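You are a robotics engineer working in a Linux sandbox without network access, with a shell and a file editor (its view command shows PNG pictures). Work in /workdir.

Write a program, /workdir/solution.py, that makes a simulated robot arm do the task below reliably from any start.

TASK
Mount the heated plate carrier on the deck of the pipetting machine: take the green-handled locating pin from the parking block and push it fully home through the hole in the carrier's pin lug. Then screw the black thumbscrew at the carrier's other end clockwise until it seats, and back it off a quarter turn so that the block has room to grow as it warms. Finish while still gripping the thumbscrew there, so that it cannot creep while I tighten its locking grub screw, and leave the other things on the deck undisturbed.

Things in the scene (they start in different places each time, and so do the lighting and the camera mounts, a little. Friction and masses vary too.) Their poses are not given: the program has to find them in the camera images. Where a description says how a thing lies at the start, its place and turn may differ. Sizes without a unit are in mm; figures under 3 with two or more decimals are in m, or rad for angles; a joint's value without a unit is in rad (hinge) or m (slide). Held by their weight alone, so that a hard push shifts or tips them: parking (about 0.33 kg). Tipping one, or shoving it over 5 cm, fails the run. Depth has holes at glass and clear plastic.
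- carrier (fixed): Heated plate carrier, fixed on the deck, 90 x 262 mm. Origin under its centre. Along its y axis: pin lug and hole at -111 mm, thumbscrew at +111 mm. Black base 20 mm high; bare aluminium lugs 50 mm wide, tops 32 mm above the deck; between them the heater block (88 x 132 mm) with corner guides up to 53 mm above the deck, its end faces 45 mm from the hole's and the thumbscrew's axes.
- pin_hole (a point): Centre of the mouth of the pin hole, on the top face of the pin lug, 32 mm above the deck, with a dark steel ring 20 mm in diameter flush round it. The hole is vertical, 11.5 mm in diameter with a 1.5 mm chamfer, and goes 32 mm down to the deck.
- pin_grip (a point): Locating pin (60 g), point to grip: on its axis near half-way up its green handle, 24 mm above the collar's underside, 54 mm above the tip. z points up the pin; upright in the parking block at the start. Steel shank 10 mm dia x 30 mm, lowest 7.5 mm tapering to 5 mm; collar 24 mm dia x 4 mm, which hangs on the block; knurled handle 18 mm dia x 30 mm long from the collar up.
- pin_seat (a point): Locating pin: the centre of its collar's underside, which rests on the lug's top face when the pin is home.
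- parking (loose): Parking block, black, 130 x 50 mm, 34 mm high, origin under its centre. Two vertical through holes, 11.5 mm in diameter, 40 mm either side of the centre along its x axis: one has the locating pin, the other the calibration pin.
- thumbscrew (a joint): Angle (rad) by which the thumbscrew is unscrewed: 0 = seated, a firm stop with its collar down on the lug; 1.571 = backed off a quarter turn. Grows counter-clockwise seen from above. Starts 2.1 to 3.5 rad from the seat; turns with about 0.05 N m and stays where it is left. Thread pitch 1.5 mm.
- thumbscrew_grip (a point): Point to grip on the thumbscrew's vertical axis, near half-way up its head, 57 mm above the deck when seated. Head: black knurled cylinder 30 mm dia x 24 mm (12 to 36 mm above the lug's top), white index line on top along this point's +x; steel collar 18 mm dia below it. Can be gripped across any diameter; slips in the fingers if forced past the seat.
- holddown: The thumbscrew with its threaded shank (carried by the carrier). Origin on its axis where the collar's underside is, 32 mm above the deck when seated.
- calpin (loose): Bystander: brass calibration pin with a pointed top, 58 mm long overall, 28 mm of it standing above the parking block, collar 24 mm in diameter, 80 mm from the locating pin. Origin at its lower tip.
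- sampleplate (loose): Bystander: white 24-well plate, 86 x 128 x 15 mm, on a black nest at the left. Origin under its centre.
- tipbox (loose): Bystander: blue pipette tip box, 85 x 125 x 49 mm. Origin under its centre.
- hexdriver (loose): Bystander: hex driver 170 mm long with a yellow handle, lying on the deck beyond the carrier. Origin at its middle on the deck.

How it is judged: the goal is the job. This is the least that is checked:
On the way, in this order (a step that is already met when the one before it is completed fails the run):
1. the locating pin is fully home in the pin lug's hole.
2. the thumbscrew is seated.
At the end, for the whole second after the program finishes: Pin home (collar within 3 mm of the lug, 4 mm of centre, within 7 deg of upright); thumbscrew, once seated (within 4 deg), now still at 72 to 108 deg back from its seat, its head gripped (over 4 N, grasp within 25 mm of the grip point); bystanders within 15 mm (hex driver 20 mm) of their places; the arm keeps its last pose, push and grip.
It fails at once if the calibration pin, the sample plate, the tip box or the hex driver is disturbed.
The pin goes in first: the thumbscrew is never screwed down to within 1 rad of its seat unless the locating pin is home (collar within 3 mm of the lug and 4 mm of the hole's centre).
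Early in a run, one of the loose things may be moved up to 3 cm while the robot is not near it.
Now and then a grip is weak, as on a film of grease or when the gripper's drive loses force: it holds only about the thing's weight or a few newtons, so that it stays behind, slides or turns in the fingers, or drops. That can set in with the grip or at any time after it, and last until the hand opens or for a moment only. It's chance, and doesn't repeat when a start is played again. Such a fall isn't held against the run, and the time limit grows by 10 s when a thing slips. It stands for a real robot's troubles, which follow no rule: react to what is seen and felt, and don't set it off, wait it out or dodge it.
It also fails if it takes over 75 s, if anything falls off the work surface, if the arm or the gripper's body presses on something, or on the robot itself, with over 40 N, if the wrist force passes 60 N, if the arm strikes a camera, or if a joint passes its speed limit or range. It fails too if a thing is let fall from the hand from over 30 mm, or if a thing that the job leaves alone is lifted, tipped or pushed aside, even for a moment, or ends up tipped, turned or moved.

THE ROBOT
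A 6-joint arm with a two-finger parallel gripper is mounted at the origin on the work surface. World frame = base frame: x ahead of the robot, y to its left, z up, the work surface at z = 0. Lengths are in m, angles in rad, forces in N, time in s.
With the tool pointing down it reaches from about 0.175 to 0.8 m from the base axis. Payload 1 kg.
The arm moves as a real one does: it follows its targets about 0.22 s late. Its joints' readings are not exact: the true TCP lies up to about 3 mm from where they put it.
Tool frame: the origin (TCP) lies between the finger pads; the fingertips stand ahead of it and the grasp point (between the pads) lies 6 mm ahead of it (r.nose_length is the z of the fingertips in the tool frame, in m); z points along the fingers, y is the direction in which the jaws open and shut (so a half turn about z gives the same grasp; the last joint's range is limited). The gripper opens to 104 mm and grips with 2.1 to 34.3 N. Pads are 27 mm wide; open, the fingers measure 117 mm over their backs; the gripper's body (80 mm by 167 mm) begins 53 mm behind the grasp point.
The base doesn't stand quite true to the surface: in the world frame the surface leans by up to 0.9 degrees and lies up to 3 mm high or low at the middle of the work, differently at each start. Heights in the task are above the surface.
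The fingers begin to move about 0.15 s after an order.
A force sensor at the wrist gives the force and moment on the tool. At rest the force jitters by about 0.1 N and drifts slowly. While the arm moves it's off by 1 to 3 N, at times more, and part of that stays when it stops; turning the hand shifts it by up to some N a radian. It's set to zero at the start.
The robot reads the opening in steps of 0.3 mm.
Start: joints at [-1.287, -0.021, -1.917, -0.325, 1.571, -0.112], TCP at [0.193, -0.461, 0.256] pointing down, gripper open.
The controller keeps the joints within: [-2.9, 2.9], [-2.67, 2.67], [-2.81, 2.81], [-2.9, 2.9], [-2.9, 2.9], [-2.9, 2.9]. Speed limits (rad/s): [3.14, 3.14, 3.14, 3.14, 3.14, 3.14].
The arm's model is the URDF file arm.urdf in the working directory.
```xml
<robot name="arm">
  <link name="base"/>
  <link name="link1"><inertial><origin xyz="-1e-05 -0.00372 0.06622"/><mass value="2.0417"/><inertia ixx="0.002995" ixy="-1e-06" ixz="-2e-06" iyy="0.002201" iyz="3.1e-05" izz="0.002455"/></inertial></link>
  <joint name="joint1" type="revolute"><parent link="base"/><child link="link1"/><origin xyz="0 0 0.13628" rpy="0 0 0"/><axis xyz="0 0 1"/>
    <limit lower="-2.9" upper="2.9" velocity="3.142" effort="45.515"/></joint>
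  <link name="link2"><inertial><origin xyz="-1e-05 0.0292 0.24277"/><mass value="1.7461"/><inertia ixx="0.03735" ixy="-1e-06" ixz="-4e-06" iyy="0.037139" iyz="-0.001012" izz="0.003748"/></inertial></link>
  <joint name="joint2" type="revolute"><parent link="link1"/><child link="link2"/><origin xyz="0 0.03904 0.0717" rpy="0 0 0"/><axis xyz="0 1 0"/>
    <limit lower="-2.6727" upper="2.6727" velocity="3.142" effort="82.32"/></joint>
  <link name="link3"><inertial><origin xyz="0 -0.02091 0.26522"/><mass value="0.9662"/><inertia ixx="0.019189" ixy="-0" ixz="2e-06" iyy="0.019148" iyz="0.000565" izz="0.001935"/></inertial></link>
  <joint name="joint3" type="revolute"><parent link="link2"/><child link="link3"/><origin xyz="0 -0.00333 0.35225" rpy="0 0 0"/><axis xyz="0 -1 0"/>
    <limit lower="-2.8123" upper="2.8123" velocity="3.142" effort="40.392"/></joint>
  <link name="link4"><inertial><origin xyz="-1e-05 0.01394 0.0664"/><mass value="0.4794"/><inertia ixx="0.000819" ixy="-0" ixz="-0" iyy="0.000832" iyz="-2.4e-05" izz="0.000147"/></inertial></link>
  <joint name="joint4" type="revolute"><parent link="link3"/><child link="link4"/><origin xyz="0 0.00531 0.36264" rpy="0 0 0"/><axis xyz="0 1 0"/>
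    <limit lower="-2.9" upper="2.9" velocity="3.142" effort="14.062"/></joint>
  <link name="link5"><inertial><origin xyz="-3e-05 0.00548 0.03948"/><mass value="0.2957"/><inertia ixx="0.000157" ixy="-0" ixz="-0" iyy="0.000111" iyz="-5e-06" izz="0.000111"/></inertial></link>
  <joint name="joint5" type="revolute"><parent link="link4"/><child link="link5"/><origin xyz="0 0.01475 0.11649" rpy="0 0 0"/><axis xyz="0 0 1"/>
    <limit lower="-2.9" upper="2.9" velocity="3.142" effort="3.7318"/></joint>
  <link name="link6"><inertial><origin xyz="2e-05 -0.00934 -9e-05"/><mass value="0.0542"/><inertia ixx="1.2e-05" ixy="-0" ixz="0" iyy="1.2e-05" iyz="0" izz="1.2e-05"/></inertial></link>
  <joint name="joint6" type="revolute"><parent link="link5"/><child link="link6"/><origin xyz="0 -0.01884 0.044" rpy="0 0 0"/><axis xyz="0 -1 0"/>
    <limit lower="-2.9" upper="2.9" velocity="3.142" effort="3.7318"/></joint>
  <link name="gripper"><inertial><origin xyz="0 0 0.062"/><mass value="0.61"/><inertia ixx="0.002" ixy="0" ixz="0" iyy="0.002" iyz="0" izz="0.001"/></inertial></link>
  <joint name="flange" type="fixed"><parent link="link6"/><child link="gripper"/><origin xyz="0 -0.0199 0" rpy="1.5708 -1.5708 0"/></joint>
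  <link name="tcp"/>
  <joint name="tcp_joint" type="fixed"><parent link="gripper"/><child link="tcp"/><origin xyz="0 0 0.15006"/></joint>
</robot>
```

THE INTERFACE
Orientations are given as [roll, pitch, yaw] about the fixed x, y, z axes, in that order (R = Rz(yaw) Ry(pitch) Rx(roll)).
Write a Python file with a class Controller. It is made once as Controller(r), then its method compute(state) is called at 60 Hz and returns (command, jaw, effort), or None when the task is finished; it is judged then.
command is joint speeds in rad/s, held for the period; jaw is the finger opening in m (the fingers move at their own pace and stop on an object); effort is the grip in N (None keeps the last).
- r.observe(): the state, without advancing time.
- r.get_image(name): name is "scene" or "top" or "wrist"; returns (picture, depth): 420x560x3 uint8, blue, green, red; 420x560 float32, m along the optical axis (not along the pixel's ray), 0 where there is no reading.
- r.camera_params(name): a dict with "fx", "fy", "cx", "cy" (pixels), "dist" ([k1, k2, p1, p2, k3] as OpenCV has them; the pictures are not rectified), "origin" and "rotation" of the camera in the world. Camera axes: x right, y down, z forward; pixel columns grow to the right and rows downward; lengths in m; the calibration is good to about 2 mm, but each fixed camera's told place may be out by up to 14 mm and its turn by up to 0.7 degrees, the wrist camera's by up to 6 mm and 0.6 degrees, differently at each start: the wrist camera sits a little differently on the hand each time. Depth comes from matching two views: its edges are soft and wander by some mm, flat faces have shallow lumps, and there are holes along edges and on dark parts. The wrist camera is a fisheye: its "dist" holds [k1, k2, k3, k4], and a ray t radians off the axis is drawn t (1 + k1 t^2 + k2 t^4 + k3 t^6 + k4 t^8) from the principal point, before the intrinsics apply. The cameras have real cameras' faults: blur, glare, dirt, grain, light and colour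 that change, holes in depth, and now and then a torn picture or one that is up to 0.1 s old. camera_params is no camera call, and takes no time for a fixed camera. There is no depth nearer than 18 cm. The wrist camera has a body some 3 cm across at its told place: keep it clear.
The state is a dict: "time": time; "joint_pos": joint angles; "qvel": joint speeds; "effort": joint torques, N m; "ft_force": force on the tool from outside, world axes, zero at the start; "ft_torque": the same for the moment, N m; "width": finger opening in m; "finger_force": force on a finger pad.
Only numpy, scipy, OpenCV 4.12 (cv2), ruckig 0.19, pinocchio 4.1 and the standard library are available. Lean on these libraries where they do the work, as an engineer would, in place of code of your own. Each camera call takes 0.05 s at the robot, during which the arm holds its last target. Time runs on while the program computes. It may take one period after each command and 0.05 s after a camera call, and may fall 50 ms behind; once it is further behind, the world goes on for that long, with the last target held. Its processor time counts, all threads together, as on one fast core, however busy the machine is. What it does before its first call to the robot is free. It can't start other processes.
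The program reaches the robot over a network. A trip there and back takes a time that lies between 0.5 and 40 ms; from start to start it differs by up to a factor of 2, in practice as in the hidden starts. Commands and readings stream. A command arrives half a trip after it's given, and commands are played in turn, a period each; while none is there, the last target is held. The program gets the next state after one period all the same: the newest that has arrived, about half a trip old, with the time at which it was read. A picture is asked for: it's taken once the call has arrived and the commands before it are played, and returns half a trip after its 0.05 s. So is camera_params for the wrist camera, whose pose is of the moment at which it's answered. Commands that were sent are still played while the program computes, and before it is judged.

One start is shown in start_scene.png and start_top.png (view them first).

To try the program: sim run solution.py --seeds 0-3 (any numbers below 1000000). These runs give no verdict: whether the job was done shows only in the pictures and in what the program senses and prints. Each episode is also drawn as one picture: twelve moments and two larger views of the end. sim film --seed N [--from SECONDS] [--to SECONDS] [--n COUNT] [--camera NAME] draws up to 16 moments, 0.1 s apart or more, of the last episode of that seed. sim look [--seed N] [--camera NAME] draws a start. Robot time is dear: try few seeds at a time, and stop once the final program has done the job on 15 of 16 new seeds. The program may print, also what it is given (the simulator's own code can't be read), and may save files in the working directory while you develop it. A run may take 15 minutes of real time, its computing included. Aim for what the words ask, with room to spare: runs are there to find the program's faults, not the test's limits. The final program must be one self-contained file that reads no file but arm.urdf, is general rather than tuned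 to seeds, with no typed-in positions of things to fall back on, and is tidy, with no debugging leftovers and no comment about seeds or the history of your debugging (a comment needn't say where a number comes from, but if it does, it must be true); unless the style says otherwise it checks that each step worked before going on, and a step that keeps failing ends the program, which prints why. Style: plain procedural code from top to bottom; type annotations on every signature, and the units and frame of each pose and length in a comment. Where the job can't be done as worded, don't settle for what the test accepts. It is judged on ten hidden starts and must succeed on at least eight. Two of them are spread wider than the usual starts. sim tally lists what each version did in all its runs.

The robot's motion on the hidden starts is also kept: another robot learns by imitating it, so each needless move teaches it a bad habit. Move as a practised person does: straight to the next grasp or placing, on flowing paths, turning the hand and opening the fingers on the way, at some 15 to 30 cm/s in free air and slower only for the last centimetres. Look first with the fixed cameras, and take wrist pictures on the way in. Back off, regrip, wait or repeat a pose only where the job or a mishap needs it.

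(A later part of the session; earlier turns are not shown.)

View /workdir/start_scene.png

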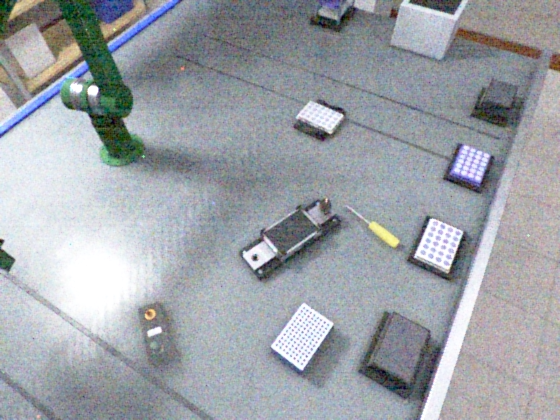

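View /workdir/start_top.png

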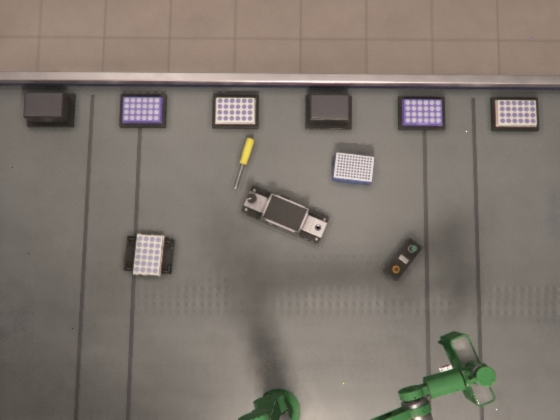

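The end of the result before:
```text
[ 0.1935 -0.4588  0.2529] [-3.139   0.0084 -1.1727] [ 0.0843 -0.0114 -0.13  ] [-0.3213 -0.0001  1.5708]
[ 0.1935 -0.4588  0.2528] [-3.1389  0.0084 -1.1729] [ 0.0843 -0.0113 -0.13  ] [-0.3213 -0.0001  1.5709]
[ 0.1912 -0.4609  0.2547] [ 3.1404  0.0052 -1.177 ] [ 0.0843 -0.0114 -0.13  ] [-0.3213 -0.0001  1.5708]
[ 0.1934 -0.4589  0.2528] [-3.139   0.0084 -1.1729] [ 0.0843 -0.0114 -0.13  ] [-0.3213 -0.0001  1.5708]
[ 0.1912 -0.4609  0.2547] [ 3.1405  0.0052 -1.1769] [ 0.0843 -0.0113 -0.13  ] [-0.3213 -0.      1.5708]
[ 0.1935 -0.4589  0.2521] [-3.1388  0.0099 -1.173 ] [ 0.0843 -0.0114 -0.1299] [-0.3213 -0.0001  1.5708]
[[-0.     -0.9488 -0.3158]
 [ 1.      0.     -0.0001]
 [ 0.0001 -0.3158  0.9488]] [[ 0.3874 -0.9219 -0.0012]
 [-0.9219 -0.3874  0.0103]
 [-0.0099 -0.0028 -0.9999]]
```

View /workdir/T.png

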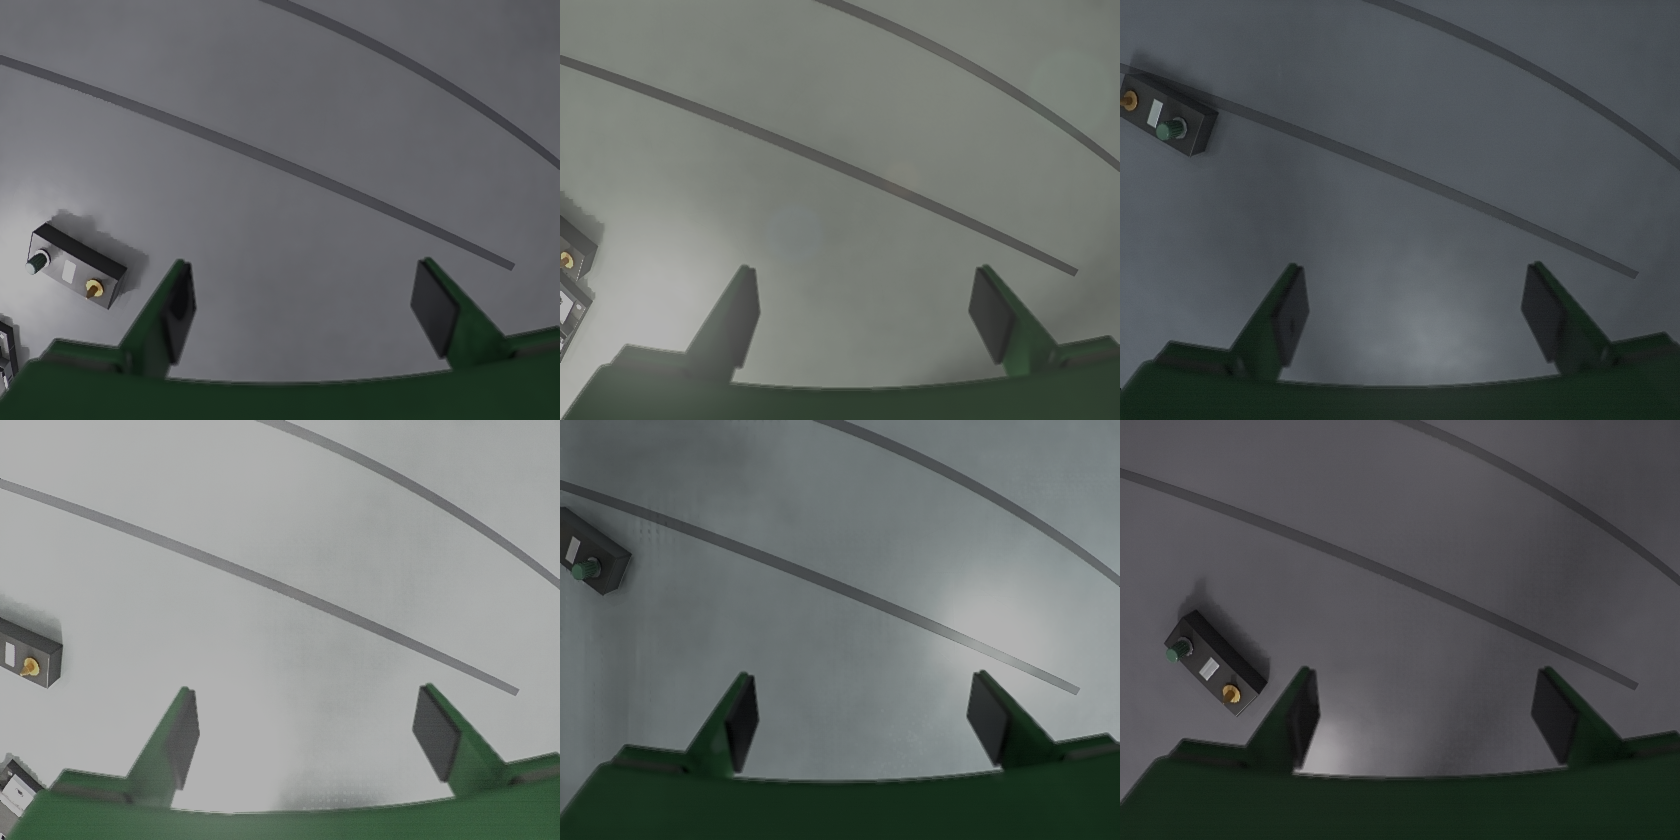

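```bash
cd /workdir; cat > coarse.py <<'E'
import cv2, numpy as np
from scipy.spatial.transform import Rotation
cv2.setNumThreads(1)
CELL=0.005; MAP_LOW=np.array([0.08,-0.65]); MAP_SIZE=(136,240)
def lens(c): return np.array([[c['fx'],0,c['cx']],[0,c['fy'],c['cy']],[0,0,1.]])
def fit_plane(P,tols):
    A=np.c_[P[:,:2],np.ones(len(P))]
    pl=np.array([0,0,np.median(P[:,2])])
    for t in tols:
        k=np.abs(P[:,2]-A@pl)<t
        pl=np.linalg.lstsq(A[k],P[k,2],rcond=None)[0]
    return pl
def deck_map(img,depth,c):
    v,u=np.nonzero(depth>0)
    gu,gv=cv2.initInverseRectificationMap(lens(c),c['dist'],None,np.eye(3),(560,420),cv2.CV_32FC1)
    d=depth[v,u]
    P=np.c_[gu[v,u]*d,gv[v,u]*d,d]@Rotation.from_euler('xyz',c['rotation']).as_matrix().T+c['origin']
    ij=np.floor((P[:,:2]-MAP_LOW)/CELL+.5).astype(int)
    k=(ij>=0).all(1)&(ij<MAP_SIZE).all(1)&(np.abs(P[:,2])<0.12)
    P,ij,col=P[k],ij[k],img[v[k],u[k]].astype(float)
    pl=fit_plane(P[::11],(0.03,0.012,0.008))
    h=P[:,2]-P[:,:2]@pl[:2]-pl[2]
    idx=ij[:,0]*MAP_SIZE[1]+ij[:,1]
    n=MAP_SIZE[0]*MAP_SIZE[1]
    acc=lambda w: cv2.GaussianBlur(np.bincount(idx,w,n).reshape(MAP_SIZE).astype('f4'),(0,0),0.7)
    cnt=acc(None)
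    brass=(col[:,2]-col[:,1]*.5-col[:,0]*.5)
    return acc(h)/(cnt+1e-3),(cnt>0.15).astype('f4'),acc(brass)/(cnt+1e-3)
def carrier_h(x,y):
    x=np.abs(x);h=np.zeros_like(x)
    h[(x<.045)&(abs(y)<.131)]=.02
    h[(x<.025)&(abs(y)<.131)]=.032
    h[(x<.044)&(abs(y)<.066)]=.047
    h[np.hypot(x,y-.111)<.015]=.068
    return h,(x<.06)&(abs(y)<.146)
def parking_h(x,y):
    h=np.zeros_like(x)
    h[(abs(x)<.065)&(abs(y)<.025)]=.034
    h[np.hypot(abs(x)-.04,y)<.009]=.052
    return h,(abs(x)<.085)&(abs(y)<.05)
def match(H,W,shape,half,angles):
    g=np.arange(-half,half+1)*CELL;X,Y=np.meshgrid(g,g,indexing='ij')
    pad=lambda a:cv2.copyMakeBorder(a,half,half,half,half,cv2.BORDER_CONSTANT)
    HW,HH,Wp=pad(H*W),pad(H*H*W),pad(W)
    best=(-9,)
    for a in angles:
        t,m=shape(np.cos(a)*X+np.sin(a)*Y,np.cos(a)*Y-np.sin(a)*X)
        m=m.astype('f4');t=cv2.GaussianBlur(t.astype('f4'),(0,0),1.0)*m
        cc=lambda A,B:cv2.matchTemplate(A,B,cv2.TM_CCORR)
        err=cc(HH,m)-2*cc(HW,t)+cc(Wp,t*t)
        s=(cc(Wp,t*t)-2*err)/(t*t).sum()
        i=np.unravel_index(s.argmax(),s.shape)
        if s[i]>best[0]:best=(s[i],MAP_LOW+np.array(i)*CELL,a)
    return best
def survey(img,depth,c):
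    H,W,B=deck_map(img,depth,c)
    car=match(H,W,carrier_h,32,np.radians(np.arange(0,360,10)))
    car=match(H,W,carrier_h,32,car[2]+np.radians(np.arange(-6,7,2)))
    X,Y=np.meshgrid(*[MAP_LOW[i]+np.arange(MAP_SIZE[i])*CELL-car[1][i] for i in (0,1)],indexing='ij');a=car[2]
    W2=W*~carrier_h(np.cos(a)*X+np.sin(a)*Y,np.cos(a)*Y-np.sin(a)*X)[1]
    par=match(H,W2,parking_h,20,np.radians(np.arange(0,180,10)))
    ax=np.array([np.cos(par[2]),np.sin(par[2])])*.04
    b=[]
    for s in (1,-1):
        i,j=np.round((par[1]+s*ax-MAP_LOW)/CELL).astype(int);b.append(B[i-2:i+3,j-2:j+3].mean())
    pin=par[1]+(ax if b[0]<b[1] else -ax)
    return car,par,pin,b,H
if __name__=='__main__':
    import pickle,time
    np.set_printoptions(precision=3,suppress=True)
    L=[]
    for k in range(6):
        o=pickle.load(open(f'd/g{k}.pkl','rb'))
        for n in('top','scene'):
            t=time.process_time();r=survey(*o[n][0],o[n][1]);print(k,n,'%.2f'%r[0][0],r[0][1],round(np.degrees(r[0][2])),'%.2f'%r[1][0],r[1][1],round(np.degrees(r[1][2])),r[2],np.array(r[3]),round(time.process_time()-t,2))
            L.append(cv2.applyColorMap(np.clip(r[4]/.07*255,0,255).astype('u1'),2))
    cv2.imwrite('T.png',cv2.resize(np.vstack([np.hstack(L[i:i+4]) for i in(0,4,8)]),None,fx=2,fy=2))
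E
OPENBLAS_NUM_THREADS=1 python coarse.py
```

View /workdir/T.png

```text
0 top 0.90 [0.555 0.075] 4 0.74 [ 0.4   -0.255] 170 [ 0.439 -0.262] [24.899 -3.063] 0.63
0 scene 0.88 [0.545 0.09 ] 4 0.81 [ 0.395 -0.24 ] 170 [ 0.434 -0.247] [ 18.233 -13.153] 0.61
1 top 0.93 [ 0.58  -0.025] 340 0.85 [ 0.56  -0.225] 170 [ 0.599 -0.232] [23.879 -0.138] 0.54
1 scene 0.91 [ 0.56  -0.005] 338 0.88 [ 0.535 -0.21 ] 170 [ 0.574 -0.217] [ 28.564 -12.61 ] 0.59
2 top 0.93 [0.62  0.135] 24 0.74 [ 0.465 -0.41 ] 170 [ 0.426 -0.403] [-5.669 32.02 ] 0.56
2 scene 0.95 [0.635 0.115] 22 0.92 [ 0.485 -0.435] 170 [ 0.446 -0.428] [-11.45   30.459] 0.55
3 top 0.91 [0.54 0.11] 332 0.85 [ 0.505 -0.26 ] 10 [ 0.544 -0.253] [-1.733 30.104] 0.54
3 scene 0.88 [0.53 0.11] 336 0.83 [ 0.49  -0.265] 10 [ 0.529 -0.258] [-7.938 36.671] 0.55
4 top 0.93 [ 0.645 -0.025] 338 0.88 [ 0.505 -0.39 ] 170 [ 0.466 -0.383] [-0.277 29.357] 0.53
4 scene 0.92 [ 0.635 -0.03 ] 338 0.93 [ 0.505 -0.4  ] 170 [ 0.466 -0.393] [-6.048 42.888] 0.55
5 top 0.92 [0.65  0.015] 352 0.86 [ 0.375 -0.28 ] 150 [ 0.41 -0.3 ] [ 30.866 -11.63 ] 0.57
5 scene 0.89 [0.64  0.015] 350 0.87 [ 0.375 -0.29 ] 160 [ 0.413 -0.304] [ 25.407 -10.286] 0.56
```

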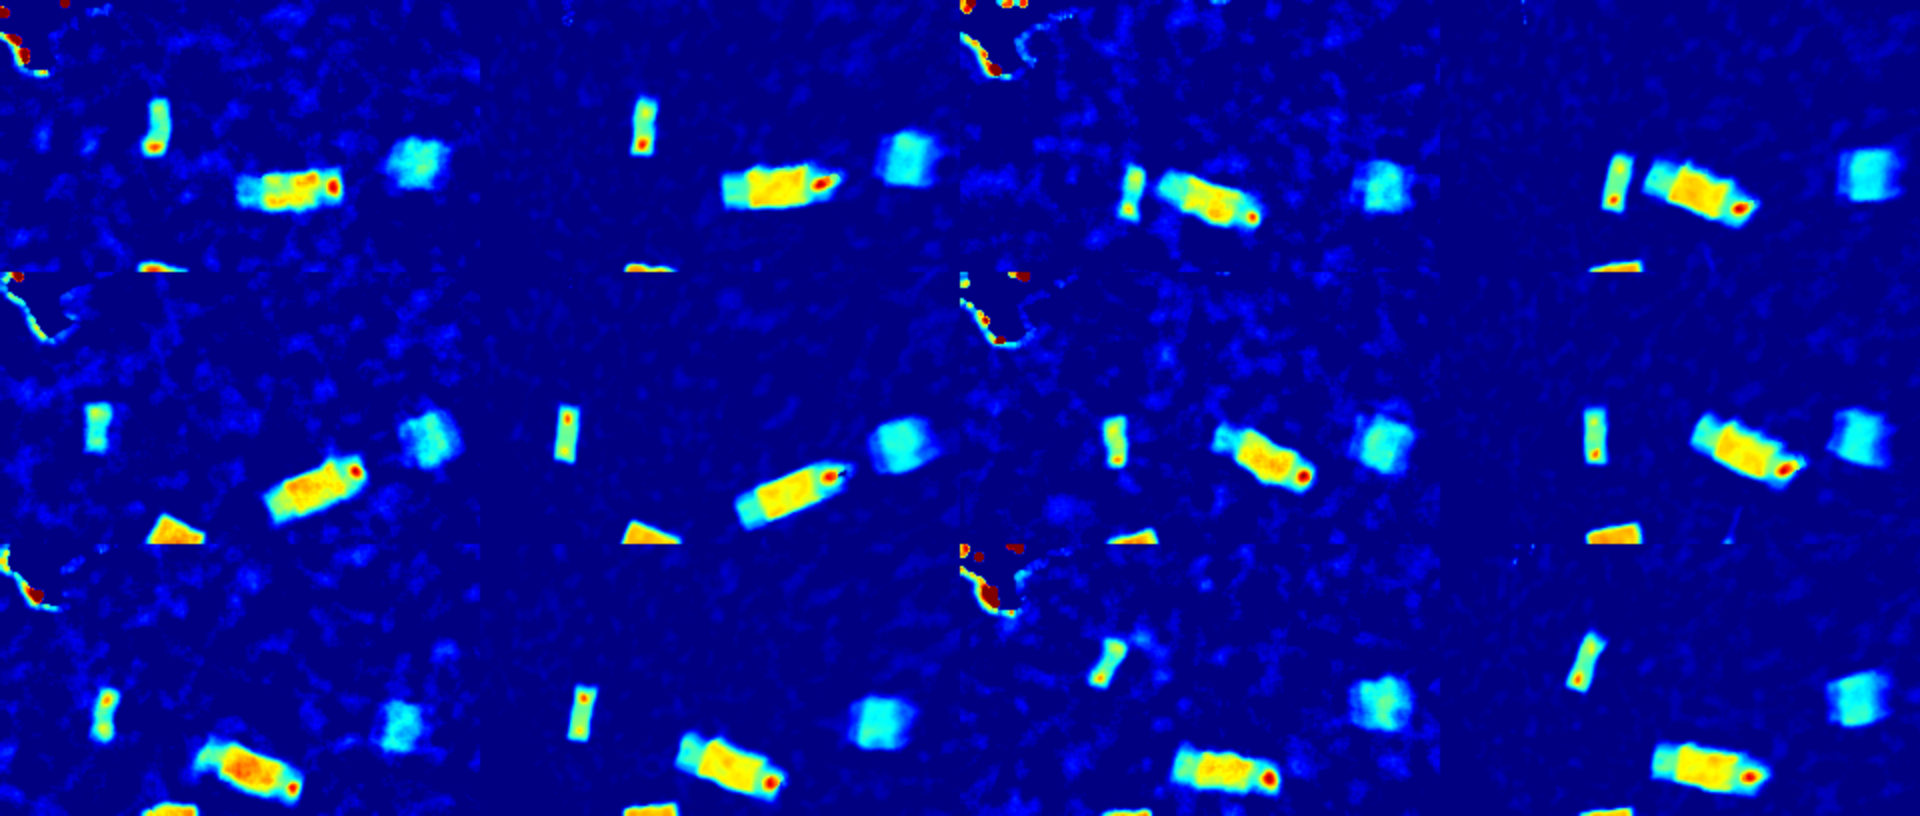

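```bash
cd /workdir; (cat coarse.py | sed '/^if __name__/,$d'; cat <<'E'
import pinocchio as pin, ruckig, pickle, os, time
DT=1/60
M=pin.buildModelFromUrdf('arm.urdf');D=M.createData();F=M.getFrameId('tcp')
def fk(q):
    pin.framesForwardKinematics(M,D,q);return D.oMf[F].copy()
def ik(q,p):
    Rt=Rotation.from_euler('xyz',[np.pi,0,p[3]]).as_matrix()
    for _ in range(3):
        T=fk(q);e=np.r_[p[:3]-T.translation,pin.log3(Rt@T.rotation.T)]
        q=q+np.linalg.solve(pin.computeFrameJacobian(M,D,q,F,pin.LOCAL_WORLD_ALIGNED),e)
    return q
class Controller:
    def __init__(s,r):
        s.r=r;s.g=s.run();s.log=[];s.pics=[];s.jaw=.104;s.eff=20
    def compute(s,st):
        s.st=st;return next(s.g,None)
    def step(s):
        s.otg.update(s.inp,s.out);s.out.pass_to_input(s.inp)
        q=ik(s.q,np.array(s.out.new_position));v=(q-s.q)/DT;s.q=q
        s.log.append((s.st,q,s.jaw))
        yield v,s.jaw,s.eff
    def go(s,p,wait=.5,shots=(),v=.25):
        s.inp.target_position=list(p);s.inp.max_velocity=[v,v,v,1.5];n=0
        while True:
            yield from s.step();n+=1
            if n in shots:s.pic('mov')
            if np.abs(np.array(s.out.new_position)-p).max()<1e-6:break
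        for _ in range(int(wait*60)):yield from s.step()
    def pic(s,tag):
        im=s.r.get_image('wrist');s.pics.append((tag,im,s.st,s.r.observe(),len(s.log)))
    def run(s):
        r=s.r
        s.pic('start');cw=r.camera_params('wrist')
        car,par,pn,_,_=survey(*r.get_image('scene'),r.camera_params('scene'))
        s.q=s.st['joint_pos'].copy();T=fk(s.q)
        s.otg=ruckig.Ruckig(4,DT);s.inp=ruckig.InputParameter(4);s.out=ruckig.OutputParameter(4)
        s.inp.current_position=[*T.translation,np.arctan2(T.rotation[1,0],T.rotation[0,0])]
        s.inp.max_acceleration=[.8,.8,.8,4];s.inp.max_jerk=[5,5,5,25];s.inp.synchronization=ruckig.Synchronization.Phase
        ay=np.array([-np.sin(car[2]),np.cos(car[2])]);hole=car[1]-.111*ay;sc=car[1]+.111*ay
        for z in(.18,.13,.10):
            yield from s.go([*pn,z,-.5]);s.pic('pin');s.jaw=.05
        yield from s.go([*pn,.15,-.5],0)
        for z in(.15,.115):
            yield from s.go([*hole,z,.3]);s.pic('hole')
        for y in (-2,-.9,1.4,2.4):
            yield from s.go([*hole,.115,y]);s.pic('cal')
        yield from s.go([hole[0]+.06,hole[1],.115,.3]);s.pic('still')
        yield from s.go([hole[0]-.08,hole[1],.115,.3],shots=(15,25,35,45),v=.15);s.pic('still')
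        for z in(.15,.115,.10):
            yield from s.go([*sc,z,1.5]);s.pic('screw')
        pickle.dump(dict(log=s.log,pics=s.pics,cw=cw,pn=pn,hole=hole,sc=sc),open(f'd/h{int(pn[0]*1000)}.pkl','wb'))
        print(pn)
E
) > hover.py; sim run hover.py --seeds 0-2; ls d
```

```text
seed 0: ran (27.54 s, 0.13 s of it while the program computed)
  peaks (forces smoothed over 0.04 s; joint_speed as a share of its limit): {'wrist_N': 1.12, 'joint_speed': 0.49}
  printed:
    [ 0.52939231 -0.25805407]
seed 1: ran (27.89 s, 0.12 s of it while the program computed)
  peaks (forces smoothed over 0.04 s; joint_speed as a share of its limit): {'wrist_N': 1.13, 'joint_speed': 0.49}
  printed:
    [ 0.44560769 -0.42805407]
seed 2: ran (27.25 s, 0.13 s of it while the program computed)
  peaks (forces smoothed over 0.04 s; joint_speed as a share of its limit): {'wrist_N': 1.1, 'joint_speed': 0.49}
  printed:
    [ 0.57439231 -0.21694593]
seed 0 drawn, picture: /workdir/pics/film_9_0.png
seed 1 drawn, picture: /workdir/pics/film_9_1.png
seed 2 drawn, picture: /workdir/pics/film_9_2.png
3 run
g0.pkl
g1.pkl
g2.pkl
g3.pkl
g4.pkl
g5.pkl
h445.pkl
h529.pkl
h574.pkl
```

```bash
cd /workdir; python -c "import matplotlib" ; cat > v2.py <<'E'
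import pickle,cv2,numpy as np
from hover import fk
np.set_printoptions(precision=2,suppress=True,linewidth=150)
L=[]
for k in (529,445,574):
    o=pickle.load(open(f'd/h{k}.pkl','rb'))
    P=o['pics']
    L.append([P[i][1][0] for i in (1,3,5,17)])
    for tag,im,a,b,n in P:
        q=o['log'][n-1][1] if n else a['joint_pos']
        print(k,tag,round(a['time'],3),round(b['time'],3),round(o['log'][n][0]['time'],3) if n<len(o['log']) else 0,(b['joint_pos']-q)*1000,(fk(b['joint_pos']).translation-fk(q).translation)*1000,b['ft_force'],b['ft_torque'])
cv2.imwrite('T.png',np.vstack([np.hstack(l) for l in L]))
log=o['log'];n=P[10][4]
for s,q,j in log[n:n+110:2]: print(round(s['time'],3),fk(q).translation*1000,fk(s['joint_pos']).translation*1000,s['ft_force'])
n=P[1][4]
print([round(s['width']*1000,1) for s,q,j in log[n:n+60]])
E
python v2.py
```

View /workdir/T.png

```text
529 start 0.0 0.05 0.0 [ 0.   -0.01 -0.04 -0.02  0.01  0.03] [-0.    0.01 -0.01] [ 0.01 -0.01  0.02] [ 0. -0. -0.]
529 pin 2.55 2.6 2.55 [-2.62 -0.43  3.39 -4.9  -1.53  0.25] [ 1.01 -2.76  2.67] [-1.65 -0.15 -0.27] [0.   0.06 0.01]
529 pin 3.783 3.842 3.783 [-2.09 -0.29  4.01 -4.84 -1.63  0.03] [ 1.47 -2.7   2.77] [-1.74 -0.13 -0.26] [0.   0.06 0.01]
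529 pin 4.908 4.958 4.908 [-2.09 -0.28  3.9  -4.85 -1.64  0.02] [ 1.51 -2.73  2.65] [-1.69 -0.05 -0.15] [0.01 0.06 0.01]
529 hole 7.675 7.725 7.675 [-2.58  0.11  3.98 -4.9  -1.59 -0.24] [ 2.52 -1.8   2.53] [-2.41 -1.37 -0.27] [-0.03  0.08  0.02]
529 hole 8.825 8.875 8.825 [-2.1  -0.32  3.92 -4.8  -1.62 -0.05] [ 2.63 -1.59  2.59] [-2.63 -1.52 -0.28] [-0.02  0.08  0.03]
529 cal 11.442 11.492 11.442 [-2.03 -0.05  3.77 -5.   -2.24  0.24] [ 2.56 -1.66  2.43] [ 1.01 -0.94 -0.33] [-0.03 -0.03 -0.  ]
529 cal 13.258 13.308 13.258 [-2.02 -0.04  3.78 -5.02 -1.66 -0.05] [ 2.58 -1.55  2.43] [-0.53 -0.01  0.  ] [0.01 0.02 0.  ]
529 cal 15.875 15.925 15.875 [-2.05  0.06  3.69 -4.99 -0.98  0.48] [ 2.54 -1.43  2.34] [-1.82 -3.45 -0.35] [-0.09  0.07  0.03]
529 cal 17.625 17.675 17.625 [-2.04  0.05  3.66 -4.97 -1.6   0.49] [ 2.51 -1.54  2.33] [-0.17 -4.66 -0.46] [-0.13  0.02  0.03]
529 still 20.108 20.167 20.108 [-2.12 -0.16  3.39 -5.17 -1.63  0.18] [ 2.41 -1.68  2.39] [-2.7  -1.27  0.08] [-0.02  0.09  0.02]
529 mov 20.417 20.467 20.417 [-0.1  24.14 36.45  4.08 -1.69  2.29] [12.56 -1.49  2.17] [-2.43 -1.57 -0.11] [-0.02  0.06  0.02]
529 mov 20.633 20.683 20.633 [ 2.37 45.93 64.57 10.29 -1.65  3.72] [21.66 -1.08  2.31] [-1.92 -1.67 -0.77] [-0.04  0.07  0.01]
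529 mov 20.85 20.9 20.85 [ 2.96 51.86 69.59  9.2  -1.65  4.45] [23.78 -1.15  2.54] [-2.62 -1.57 -0.93] [-0.03  0.09  0.03]
529 mov 21.067 21.117 21.067 [ 3.46 54.54 68.98  5.83 -1.67  4.96] [24.13 -1.15  2.64] [-1.81 -1.09 -0.2 ] [-0.04  0.09  0.02]
529 still 22.15 22.2 22.15 [-2.05  0.31  4.14 -5.01 -1.61  0.08] [ 2.71 -1.46  2.41] [-2.57 -1.31 -0.03] [-0.03  0.09  0.02]
529 screw 24.033 24.083 24.033 [-2.31 -0.49  2.95 -5.28 -1.44 -0.21] [ 2.62 -1.04  2.54] [-1.74 -3.83 -0.43] [-0.1   0.06  0.03]
529 screw 25.183 25.233 25.183 [-2.11 -0.25  3.98 -4.84 -1.62 -0.04] [ 2.99 -0.86  2.73] [-1.73 -4.02 -0.16] [-0.1   0.07  0.04]
529 screw 26.183 26.242 0 [-2.   -0.18  3.84 -4.92 -1.62  0.04] [ 2.96 -0.79  2.61] [-1.98 -3.88  0.27] [-0.1   0.07  0.04]
445 start 0.0 0.05 0.0 [ 0.02 -0.02  0.02  0.02 -0.02 -0.02] [ 0.   -0.    0.02] [-0.01 -0.01  0.09] [0. 0. 0.]
445 pin 2.208 2.258 2.208 [-1.78 -0.44 -0.27 -4.98 -1.01  0.05] [-0.35 -1.57  0.95] [1.15 1.54 0.02] [ 0.02 -0.    0.03]
445 pin 3.442 3.492 3.442 [ 2.17 -0.31  0.29 -4.94  1.26  0.08] [1.81 0.32 1.12] [0.64 1.04 0.03] [ 0.02 -0.01  0.03]
445 pin 4.558 4.617 4.558 [ 2.16 -0.28  0.2  -4.94  1.74  0.09] [1.86 0.4  1.06] [ 0.43  0.93 -0.14] [ 0.01 -0.01  0.01]
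445 hole 8.033 8.083 8.033 [ 1.81 -0.53 -0.47 -5.17  2.1   0.3 ] [0.84 1.57 0.96] [0.59 1.9  0.36] [ 0.03 -0.02  0.03]
445 hole 9.183 9.233 9.183 [ 2.17 -0.26  0.24 -4.9   1.74  0.17] [1.03 1.73 1.08] [0.45 2.13 0.24] [ 0.03 -0.01  0.03]
445 cal 11.8 11.85 11.8 [ 2.09 -0.06  0.07 -5.04  1.13  0.3 ] [0.97 1.56 0.89] [-1.02 -0.37  0.07] [ 0.    0.02 -0.01]
445 cal 13.617 13.667 13.617 [ 2.17 -0.05  0.07 -5.08  1.71  0.08] [0.98 1.73 0.88] [0.69 0.55 0.31] [ 0.01 -0.01  0.01]
445 cal 16.233 16.283 16.233 [ 2.26  0.03 -0.06 -5.05  2.38  0.62] [0.92 1.92 0.77] [-1.17  2.59  0.01] [0.05 0.01 0.03]
445 cal 17.983 18.033 17.983 [ 2.27  0.02 -0.06 -5.1   1.78  0.62] [0.93 1.82 0.78] [-2.14  2.24  0.13] [0.04 0.02 0.01]
445 still 20.467 20.517 20.467 [ 2.01 -0.22 -0.37 -5.25  1.71  0.28] [0.87 1.75 0.83] [ 0.35  2.13 -0.2 ] [ 0.03 -0.    0.03]
445 mov 20.767 20.817 20.767 [ 2.93 27.83 45.79 14.1   1.72  1.44] [10.7   1.83 -0.27] [ 0.61  1.73 -0.31] [ 0.02 -0.02  0.03]
445 mov 20.983 21.033 20.983 [ 3.5  50.44 84.8  30.02  1.7   2.42] [20.21  1.57  0.13] [ 0.65  2.12 -0.14] [ 0.02 -0.01  0.04]
445 mov 21.2 21.25 21.2 [ 3.79 53.73 89.23 31.08  1.7   2.73] [22.47  1.51  0.39] [ 0.09  1.75 -0.74] [ 0.03 -0.    0.04]
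445 mov 21.417 21.467 21.417 [ 4.06 52.79 85.91 28.6   1.7   2.91] [22.82  1.51  0.52] [0.48 1.77 0.2 ] [ 0.03 -0.01  0.04]
445 still 22.5 22.558 22.5 [ 2.68  0.28  0.52 -4.94  1.7   0.25] [1.11 1.84 0.86] [0.7  1.98 0.37] [ 0.02 -0.01  0.03]
445 screw 24.392 24.442 24.392 [ 1.67 -0.31 -0.47 -5.22  1.83 -0.05] [0.34 1.54 0.82] [-1.15  2.81  0.02] [0.04 0.03 0.03]
445 screw 25.542 25.592 25.542 [ 2.12 -0.28  0.27 -4.91  1.71  0.06] [0.47 1.85 1.09] [-1.09  2.97  0.13] [0.05 0.01 0.03]
445 screw 26.542 26.592 0 [ 2.22 -0.2   0.15 -4.96  1.71  0.15] [0.41 1.9  0.99] [-1.05  2.86 -0.06] [0.04 0.01 0.04]
574 start 0.0 0.05 0.0 [-0.03 -0.05 -0.01 -0.01  0.01 -0.02] [-0.01 -0.    0.02] [-0.01  0.05 -0.08] [ 0. -0. -0.]
574 pin 2.733 2.783 2.733 [-2.66 -0.47  3.33 -5.02 -1.6   0.13] [ 1.21 -2.74  2.71] [ 0.16  0.2  -0.21] [ 0.01 -0.    0.  ]
574 pin 3.967 4.025 3.967 [-2.16 -0.31  3.97 -4.86 -1.72 -0.08] [ 1.64 -2.63  2.8 ] [0.04 0.1  0.19] [0.02 0.   0.  ]
574 pin 5.092 5.142 5.092 [-2.13 -0.28  3.89 -4.85 -1.7  -0.07] [ 1.7  -2.63  2.68] [0.29 0.15 0.19] [ 0.02 -0.    0.01]
574 hole 7.392 7.442 7.392 [-2.42  0.23  4.27 -4.78 -1.79 -0.32] [ 2.11 -2.38  2.59] [-0.39  0.59  0.14] [ 0.01 -0.    0.  ]
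574 hole 8.542 8.592 8.542 [-2.15 -0.31  3.95 -4.84 -1.74 -0.16] [ 2.18 -2.24  2.65] [ 0.    0.39 -0.23] [ 0.02 -0.01  0.01]
574 cal 11.158 11.208 11.158 [-2.11 -0.07  3.8  -5.   -2.18  0.15] [ 2.1  -2.28  2.48] [-0.15 -0.81  0.13] [0.02 0.02 0.01]
574 cal 12.975 13.025 12.975 [-2.1  -0.05  3.78 -5.03 -1.71 -0.14] [ 2.13 -2.19  2.47] [-0.08 -0.16  0.33] [0.01 0.01 0.  ]
574 cal 15.592 15.642 15.592 [-2.11  0.06  3.66 -4.97 -1.08  0.35] [ 2.09 -2.06  2.35] [-0.74  0.75  0.42] [ 0.02 -0.    0.  ]
574 cal 17.342 17.392 17.342 [-2.12  0.04  3.67 -4.97 -1.68  0.38] [ 2.06 -2.17  2.36] [-1.08  0.17 -0.17] [0.03 0.02 0.01]
574 still 19.825 19.875 19.825 [-2.17 -0.18  3.36 -5.16 -1.73  0.  ] [ 1.96 -2.23  2.43] [-0.38  0.68 -0.02] [ 0.02 -0.01  0.  ]
574 mov 20.125 20.175 20.125 [ 3.41 23.53 37.64  6.   -1.66  5.1 ] [12.17 -1.81  2.06] [ 0.3   0.7  -0.33] [ 0.03 -0.03 -0.  ]
574 mov 20.342 20.4 20.342 [ 8.02 42.01 63.8  13.54 -1.72  9.27] [20.43 -1.82  2.24] [ 0.58  0.65 -0.08] [ 0.02 -0.    0.  ]
574 mov 20.567 20.617 20.567 [10.08 48.3  70.83 14.05 -1.71 11.3 ] [23.18 -2.    2.47] [ 0.13  1.44 -0.13] [ 0.02  0.   -0.  ]
574 mov 20.783 20.833 20.783 [11.45 50.32 70.62 11.76 -1.71 12.45] [23.73 -2.05  2.55] [-0.79  0.69  0.08] [ 0.02 -0.01 -0.01]
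574 still 21.867 21.917 21.867 [-2.01  0.26  4.17 -4.95 -1.72 -0.08] [ 2.24 -2.17  2.43] [0.13 0.23 0.14] [ 0.02 -0.01  0.  ]
574 screw 23.75 23.8 23.75 [-2.48 -0.45  3.05 -5.22 -1.53 -0.22] [ 2.42 -1.64  2.55] [-0.86  0.41  0.31] [ 0.02  0.   -0.  ]
574 screw 24.9 24.95 24.9 [-2.15 -0.31  3.97 -4.83 -1.72 -0.27] [ 2.78 -1.45  2.76] [-0.62  0.45  0.35] [ 0.02 -0.    0.01]
574 screw 25.9 25.95 0 [-2.06 -0.21  3.86 -4.89 -1.71 -0.08] [ 2.77 -1.39  2.62] [-0.7   0.49  0.04] [ 0.03 -0.    0.01]
19.825 [ 578.41 -107.92  115.  ] [ 580.33 -110.14  117.42] [-0.32  0.57  0.04]
19.908 [ 578.31 -107.92  115.  ] [ 580.42 -110.16  117.47] [-0.34  0.48 -0.2 ]
19.942 [ 577.94 -107.92  115.  ] [ 580.42 -110.16  117.45] [-0.31  0.77 -0.14]
19.975 [ 577.1  -107.92  115.  ] [ 580.44 -110.15  117.48] [-0.28  0.47  0.03]
20.008 [ 575.61 -107.92  115.  ] [ 580.43 -110.15  117.46] [-0.37  0.56 -0.18]
20.042 [ 573.29 -107.92  115.  ] [ 580.43 -110.16  117.46] [-0.28  0.6  -0.1 ]
20.075 [ 570.11 -107.92  115.  ] [ 580.44 -110.14  117.46] [-0.17  0.58 -0.14]
20.108 [ 566.21 -107.92  115.  ] [ 580.31 -110.12  117.43] [ 0.1   0.55 -0.08]
20.192 [ 561.76 -107.92  115.  ] [ 577.6  -109.66  117.  ] [ 0.08  0.76 -0.  ]
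20.225 [ 556.96 -107.92  115.  ] [ 575.98 -109.57  116.91] [ 0.27  0.99 -0.6 ]
20.258 [ 551.98 -107.92  115.  ] [ 574.26 -109.56  116.92] [ 0.28  0.79 -0.04]
20.292 [ 546.98 -107.92  115.  ] [ 572.22 -109.57  117.  ] [ 0.09  0.06 -0.15]
20.325 [ 541.98 -107.92  115.  ] [ 569.7  -109.62  117.08] [ 0.56 -0.03  0.3 ]
20.417 [ 536.98 -107.92  115.  ] [ 560.66 -109.77  117.27] [-0.64  0.34  0.27]
20.45 [ 531.98 -107.92  115.  ] [ 557.36 -109.81  117.26] [-0.24  0.46  0.37]
20.483 [ 526.98 -107.92  115.  ] [ 554.31 -109.83  117.29] [0.03 1.3  0.13]
20.517 [ 521.98 -107.92  115.  ] [ 551.16 -109.85  117.36] [-0.59  0.55 -0.74]
20.55 [ 516.98 -107.92  115.  ] [ 547.77 -109.87  117.4 ] [ 0.15  0.65 -0.31]
20.633 [ 511.98 -107.92  115.  ] [ 538.15 -109.92  117.45] [-0.27  1.65  0.08]
20.667 [ 506.98 -107.92  115.  ] [ 534.39 -109.92  117.44] [0.25 1.08 0.17]
20.7 [ 501.98 -107.92  115.  ] [ 530.91 -109.92  117.44] [ 0.54  1.59 -0.42]
20.733 [ 496.98 -107.92  115.  ] [ 527.39 -109.94  117.46] [-0.16  0.91 -0.07]
20.767 [ 491.98 -107.92  115.  ] [ 523.72 -109.94  117.51] [0.56 1.04 0.23]
20.85 [ 486.98 -107.92  115.  ] [ 513.64 -109.99  117.57] [-0.38  0.26 -0.07]
20.883 [ 481.98 -107.92  115.  ] [ 509.74 -109.97  117.51] [-0.51  0.16  0.29]
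20.917 [ 476.98 -107.92  115.  ] [ 506.17 -109.95  117.52] [0.04 0.7  0.53]
20.95 [ 471.98 -107.92  115.  ] [ 502.6  -109.97  117.56] [0.26 0.08 0.03]
20.983 [ 466.98 -107.92  115.  ] [ 498.87 -109.98  117.59] [0.6  0.48 0.05]
21.017 [ 461.99 -107.92  115.  ] [ 494.94 -109.98  117.63] [0.78 1.61 0.53]
21.05 [ 457.09 -107.92  115.  ] [ 490.78 -110.    117.63] [-0.1   1.25  0.71]
21.083 [ 452.46 -107.92  115.  ] [ 486.45 -110.01  117.66] [0.5  0.88 0.27]
21.117 [ 448.3  -107.92  115.  ] [ 481.99 -110.02  117.68] [-0.38  0.61  0.51]
21.15 [ 444.79 -107.92  115.  ] [ 477.42 -110.04  117.72] [-0.88  0.05  0.06]
21.183 [ 442.11 -107.92  115.  ] [ 472.82 -110.05  117.72] [-0.93  0.62  0.17]
21.217 [ 440.28 -107.92  115.  ] [ 468.28 -110.04  117.73] [-1.26  1.72  0.13]
21.25 [ 439.19 -107.92  115.  ] [ 463.92 -110.07  117.72] [-1.06  1.31 -0.3 ]
21.283 [ 438.64 -107.92  115.  ] [ 459.84 -110.04  117.7 ] [-0.44  1.5  -0.1 ]
21.317 [ 438.44 -107.92  115.  ] [ 456.18 -110.02  117.68] [-0.73  1.52  0.37]
21.35 [ 438.42 -107.92  115.  ] [ 452.98 -110.01  117.66] [-0.55  0.75  0.13]
21.383 [ 438.42 -107.92  115.  ] [ 450.29 -109.99  117.62] [-0.36  0.81 -0.31]
21.417 [ 438.42 -107.92  115.  ] [ 448.09 -110.    117.6 ] [-0.24  0.84 -0.13]
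21.45 [ 438.42 -107.92  115.  ] [ 446.32 -109.99  117.57] [-0.73  0.41  0.05]
21.483 [ 438.42 -107.92  115.  ] [ 444.97 -110.01  117.57] [-0.42  0.47  0.17]
21.517 [ 438.42 -107.92  115.  ] [ 443.91 -110.02  117.55] [-0.04  0.54 -0.09]
21.55 [ 438.42 -107.92  115.  ] [ 443.1  -110.04  117.54] [-0.11  0.55 -0.1 ]
21.583 [ 438.42 -107.92  115.  ] [ 442.48 -110.04  117.51] [-0.51  0.36 -0.04]
21.617 [ 438.42 -107.92  115.  ] [ 442.03 -110.06  117.52] [-0.33  0.6  -0.06]
21.65 [ 438.42 -107.92  115.  ] [ 441.66 -110.06  117.5 ] [-0.41  0.35  0.19]
21.683 [ 438.42 -107.92  115.  ] [ 441.4  -110.07  117.5 ] [-0.36  0.46  0.43]
21.717 [ 438.42 -107.92  115.  ] [ 441.19 -110.08  117.48] [-0.3   0.23  0.51]
21.75 [ 438.42 -107.92  115.  ] [ 441.03 -110.09  117.47] [-0.29  0.42  0.17]
21.783 [ 438.42 -107.92  115.  ] [ 440.91 -110.09  117.45] [-0.18  0.38  0.15]
21.817 [ 438.42 -107.92  115.  ] [ 440.82 -110.08  117.45] [0.07 0.46 0.11]
21.85 [ 438.42 -107.92  115.  ] [ 440.75 -110.09  117.44] [-0.04  0.23  0.13]
21.933 [ 438.45 -107.89  115.03] [ 440.64 -110.1   117.43] [-0.01  0.21  0.08]
[103.8, 103.8, 103.8, 103.8, 103.8, 103.8, 103.8, 103.8, 103.8, 103.8, 102.8, 100.6, 97.5, 94.0, 90.1, 86.0, 81.7, 77.3, 72.6, 68.0, 63.3, 59.5, 56.7, 54.5, 53.2, 52.3, 51.5, 51.2, 50.7, 50.7, 50.4, 50.4, 50.1, 50.1, 50.1, 50.1, 50.1, 50.1, 50.1, 50.1, 50.1, 50.1, 50.1, 49.9, 49.9, 49.9, 49.9, 49.9, 49.9, 49.9, 49.9, 49.9, 49.9, 49.9, 49.9, 49.9, 49.9, 49.9, 49.9, 49.9]
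Traceback (most recent call last):
  File "<string>", line 1, in <module>
    import matplotlib
ModuleNotFoundError: No module named 'matplotlib'
```

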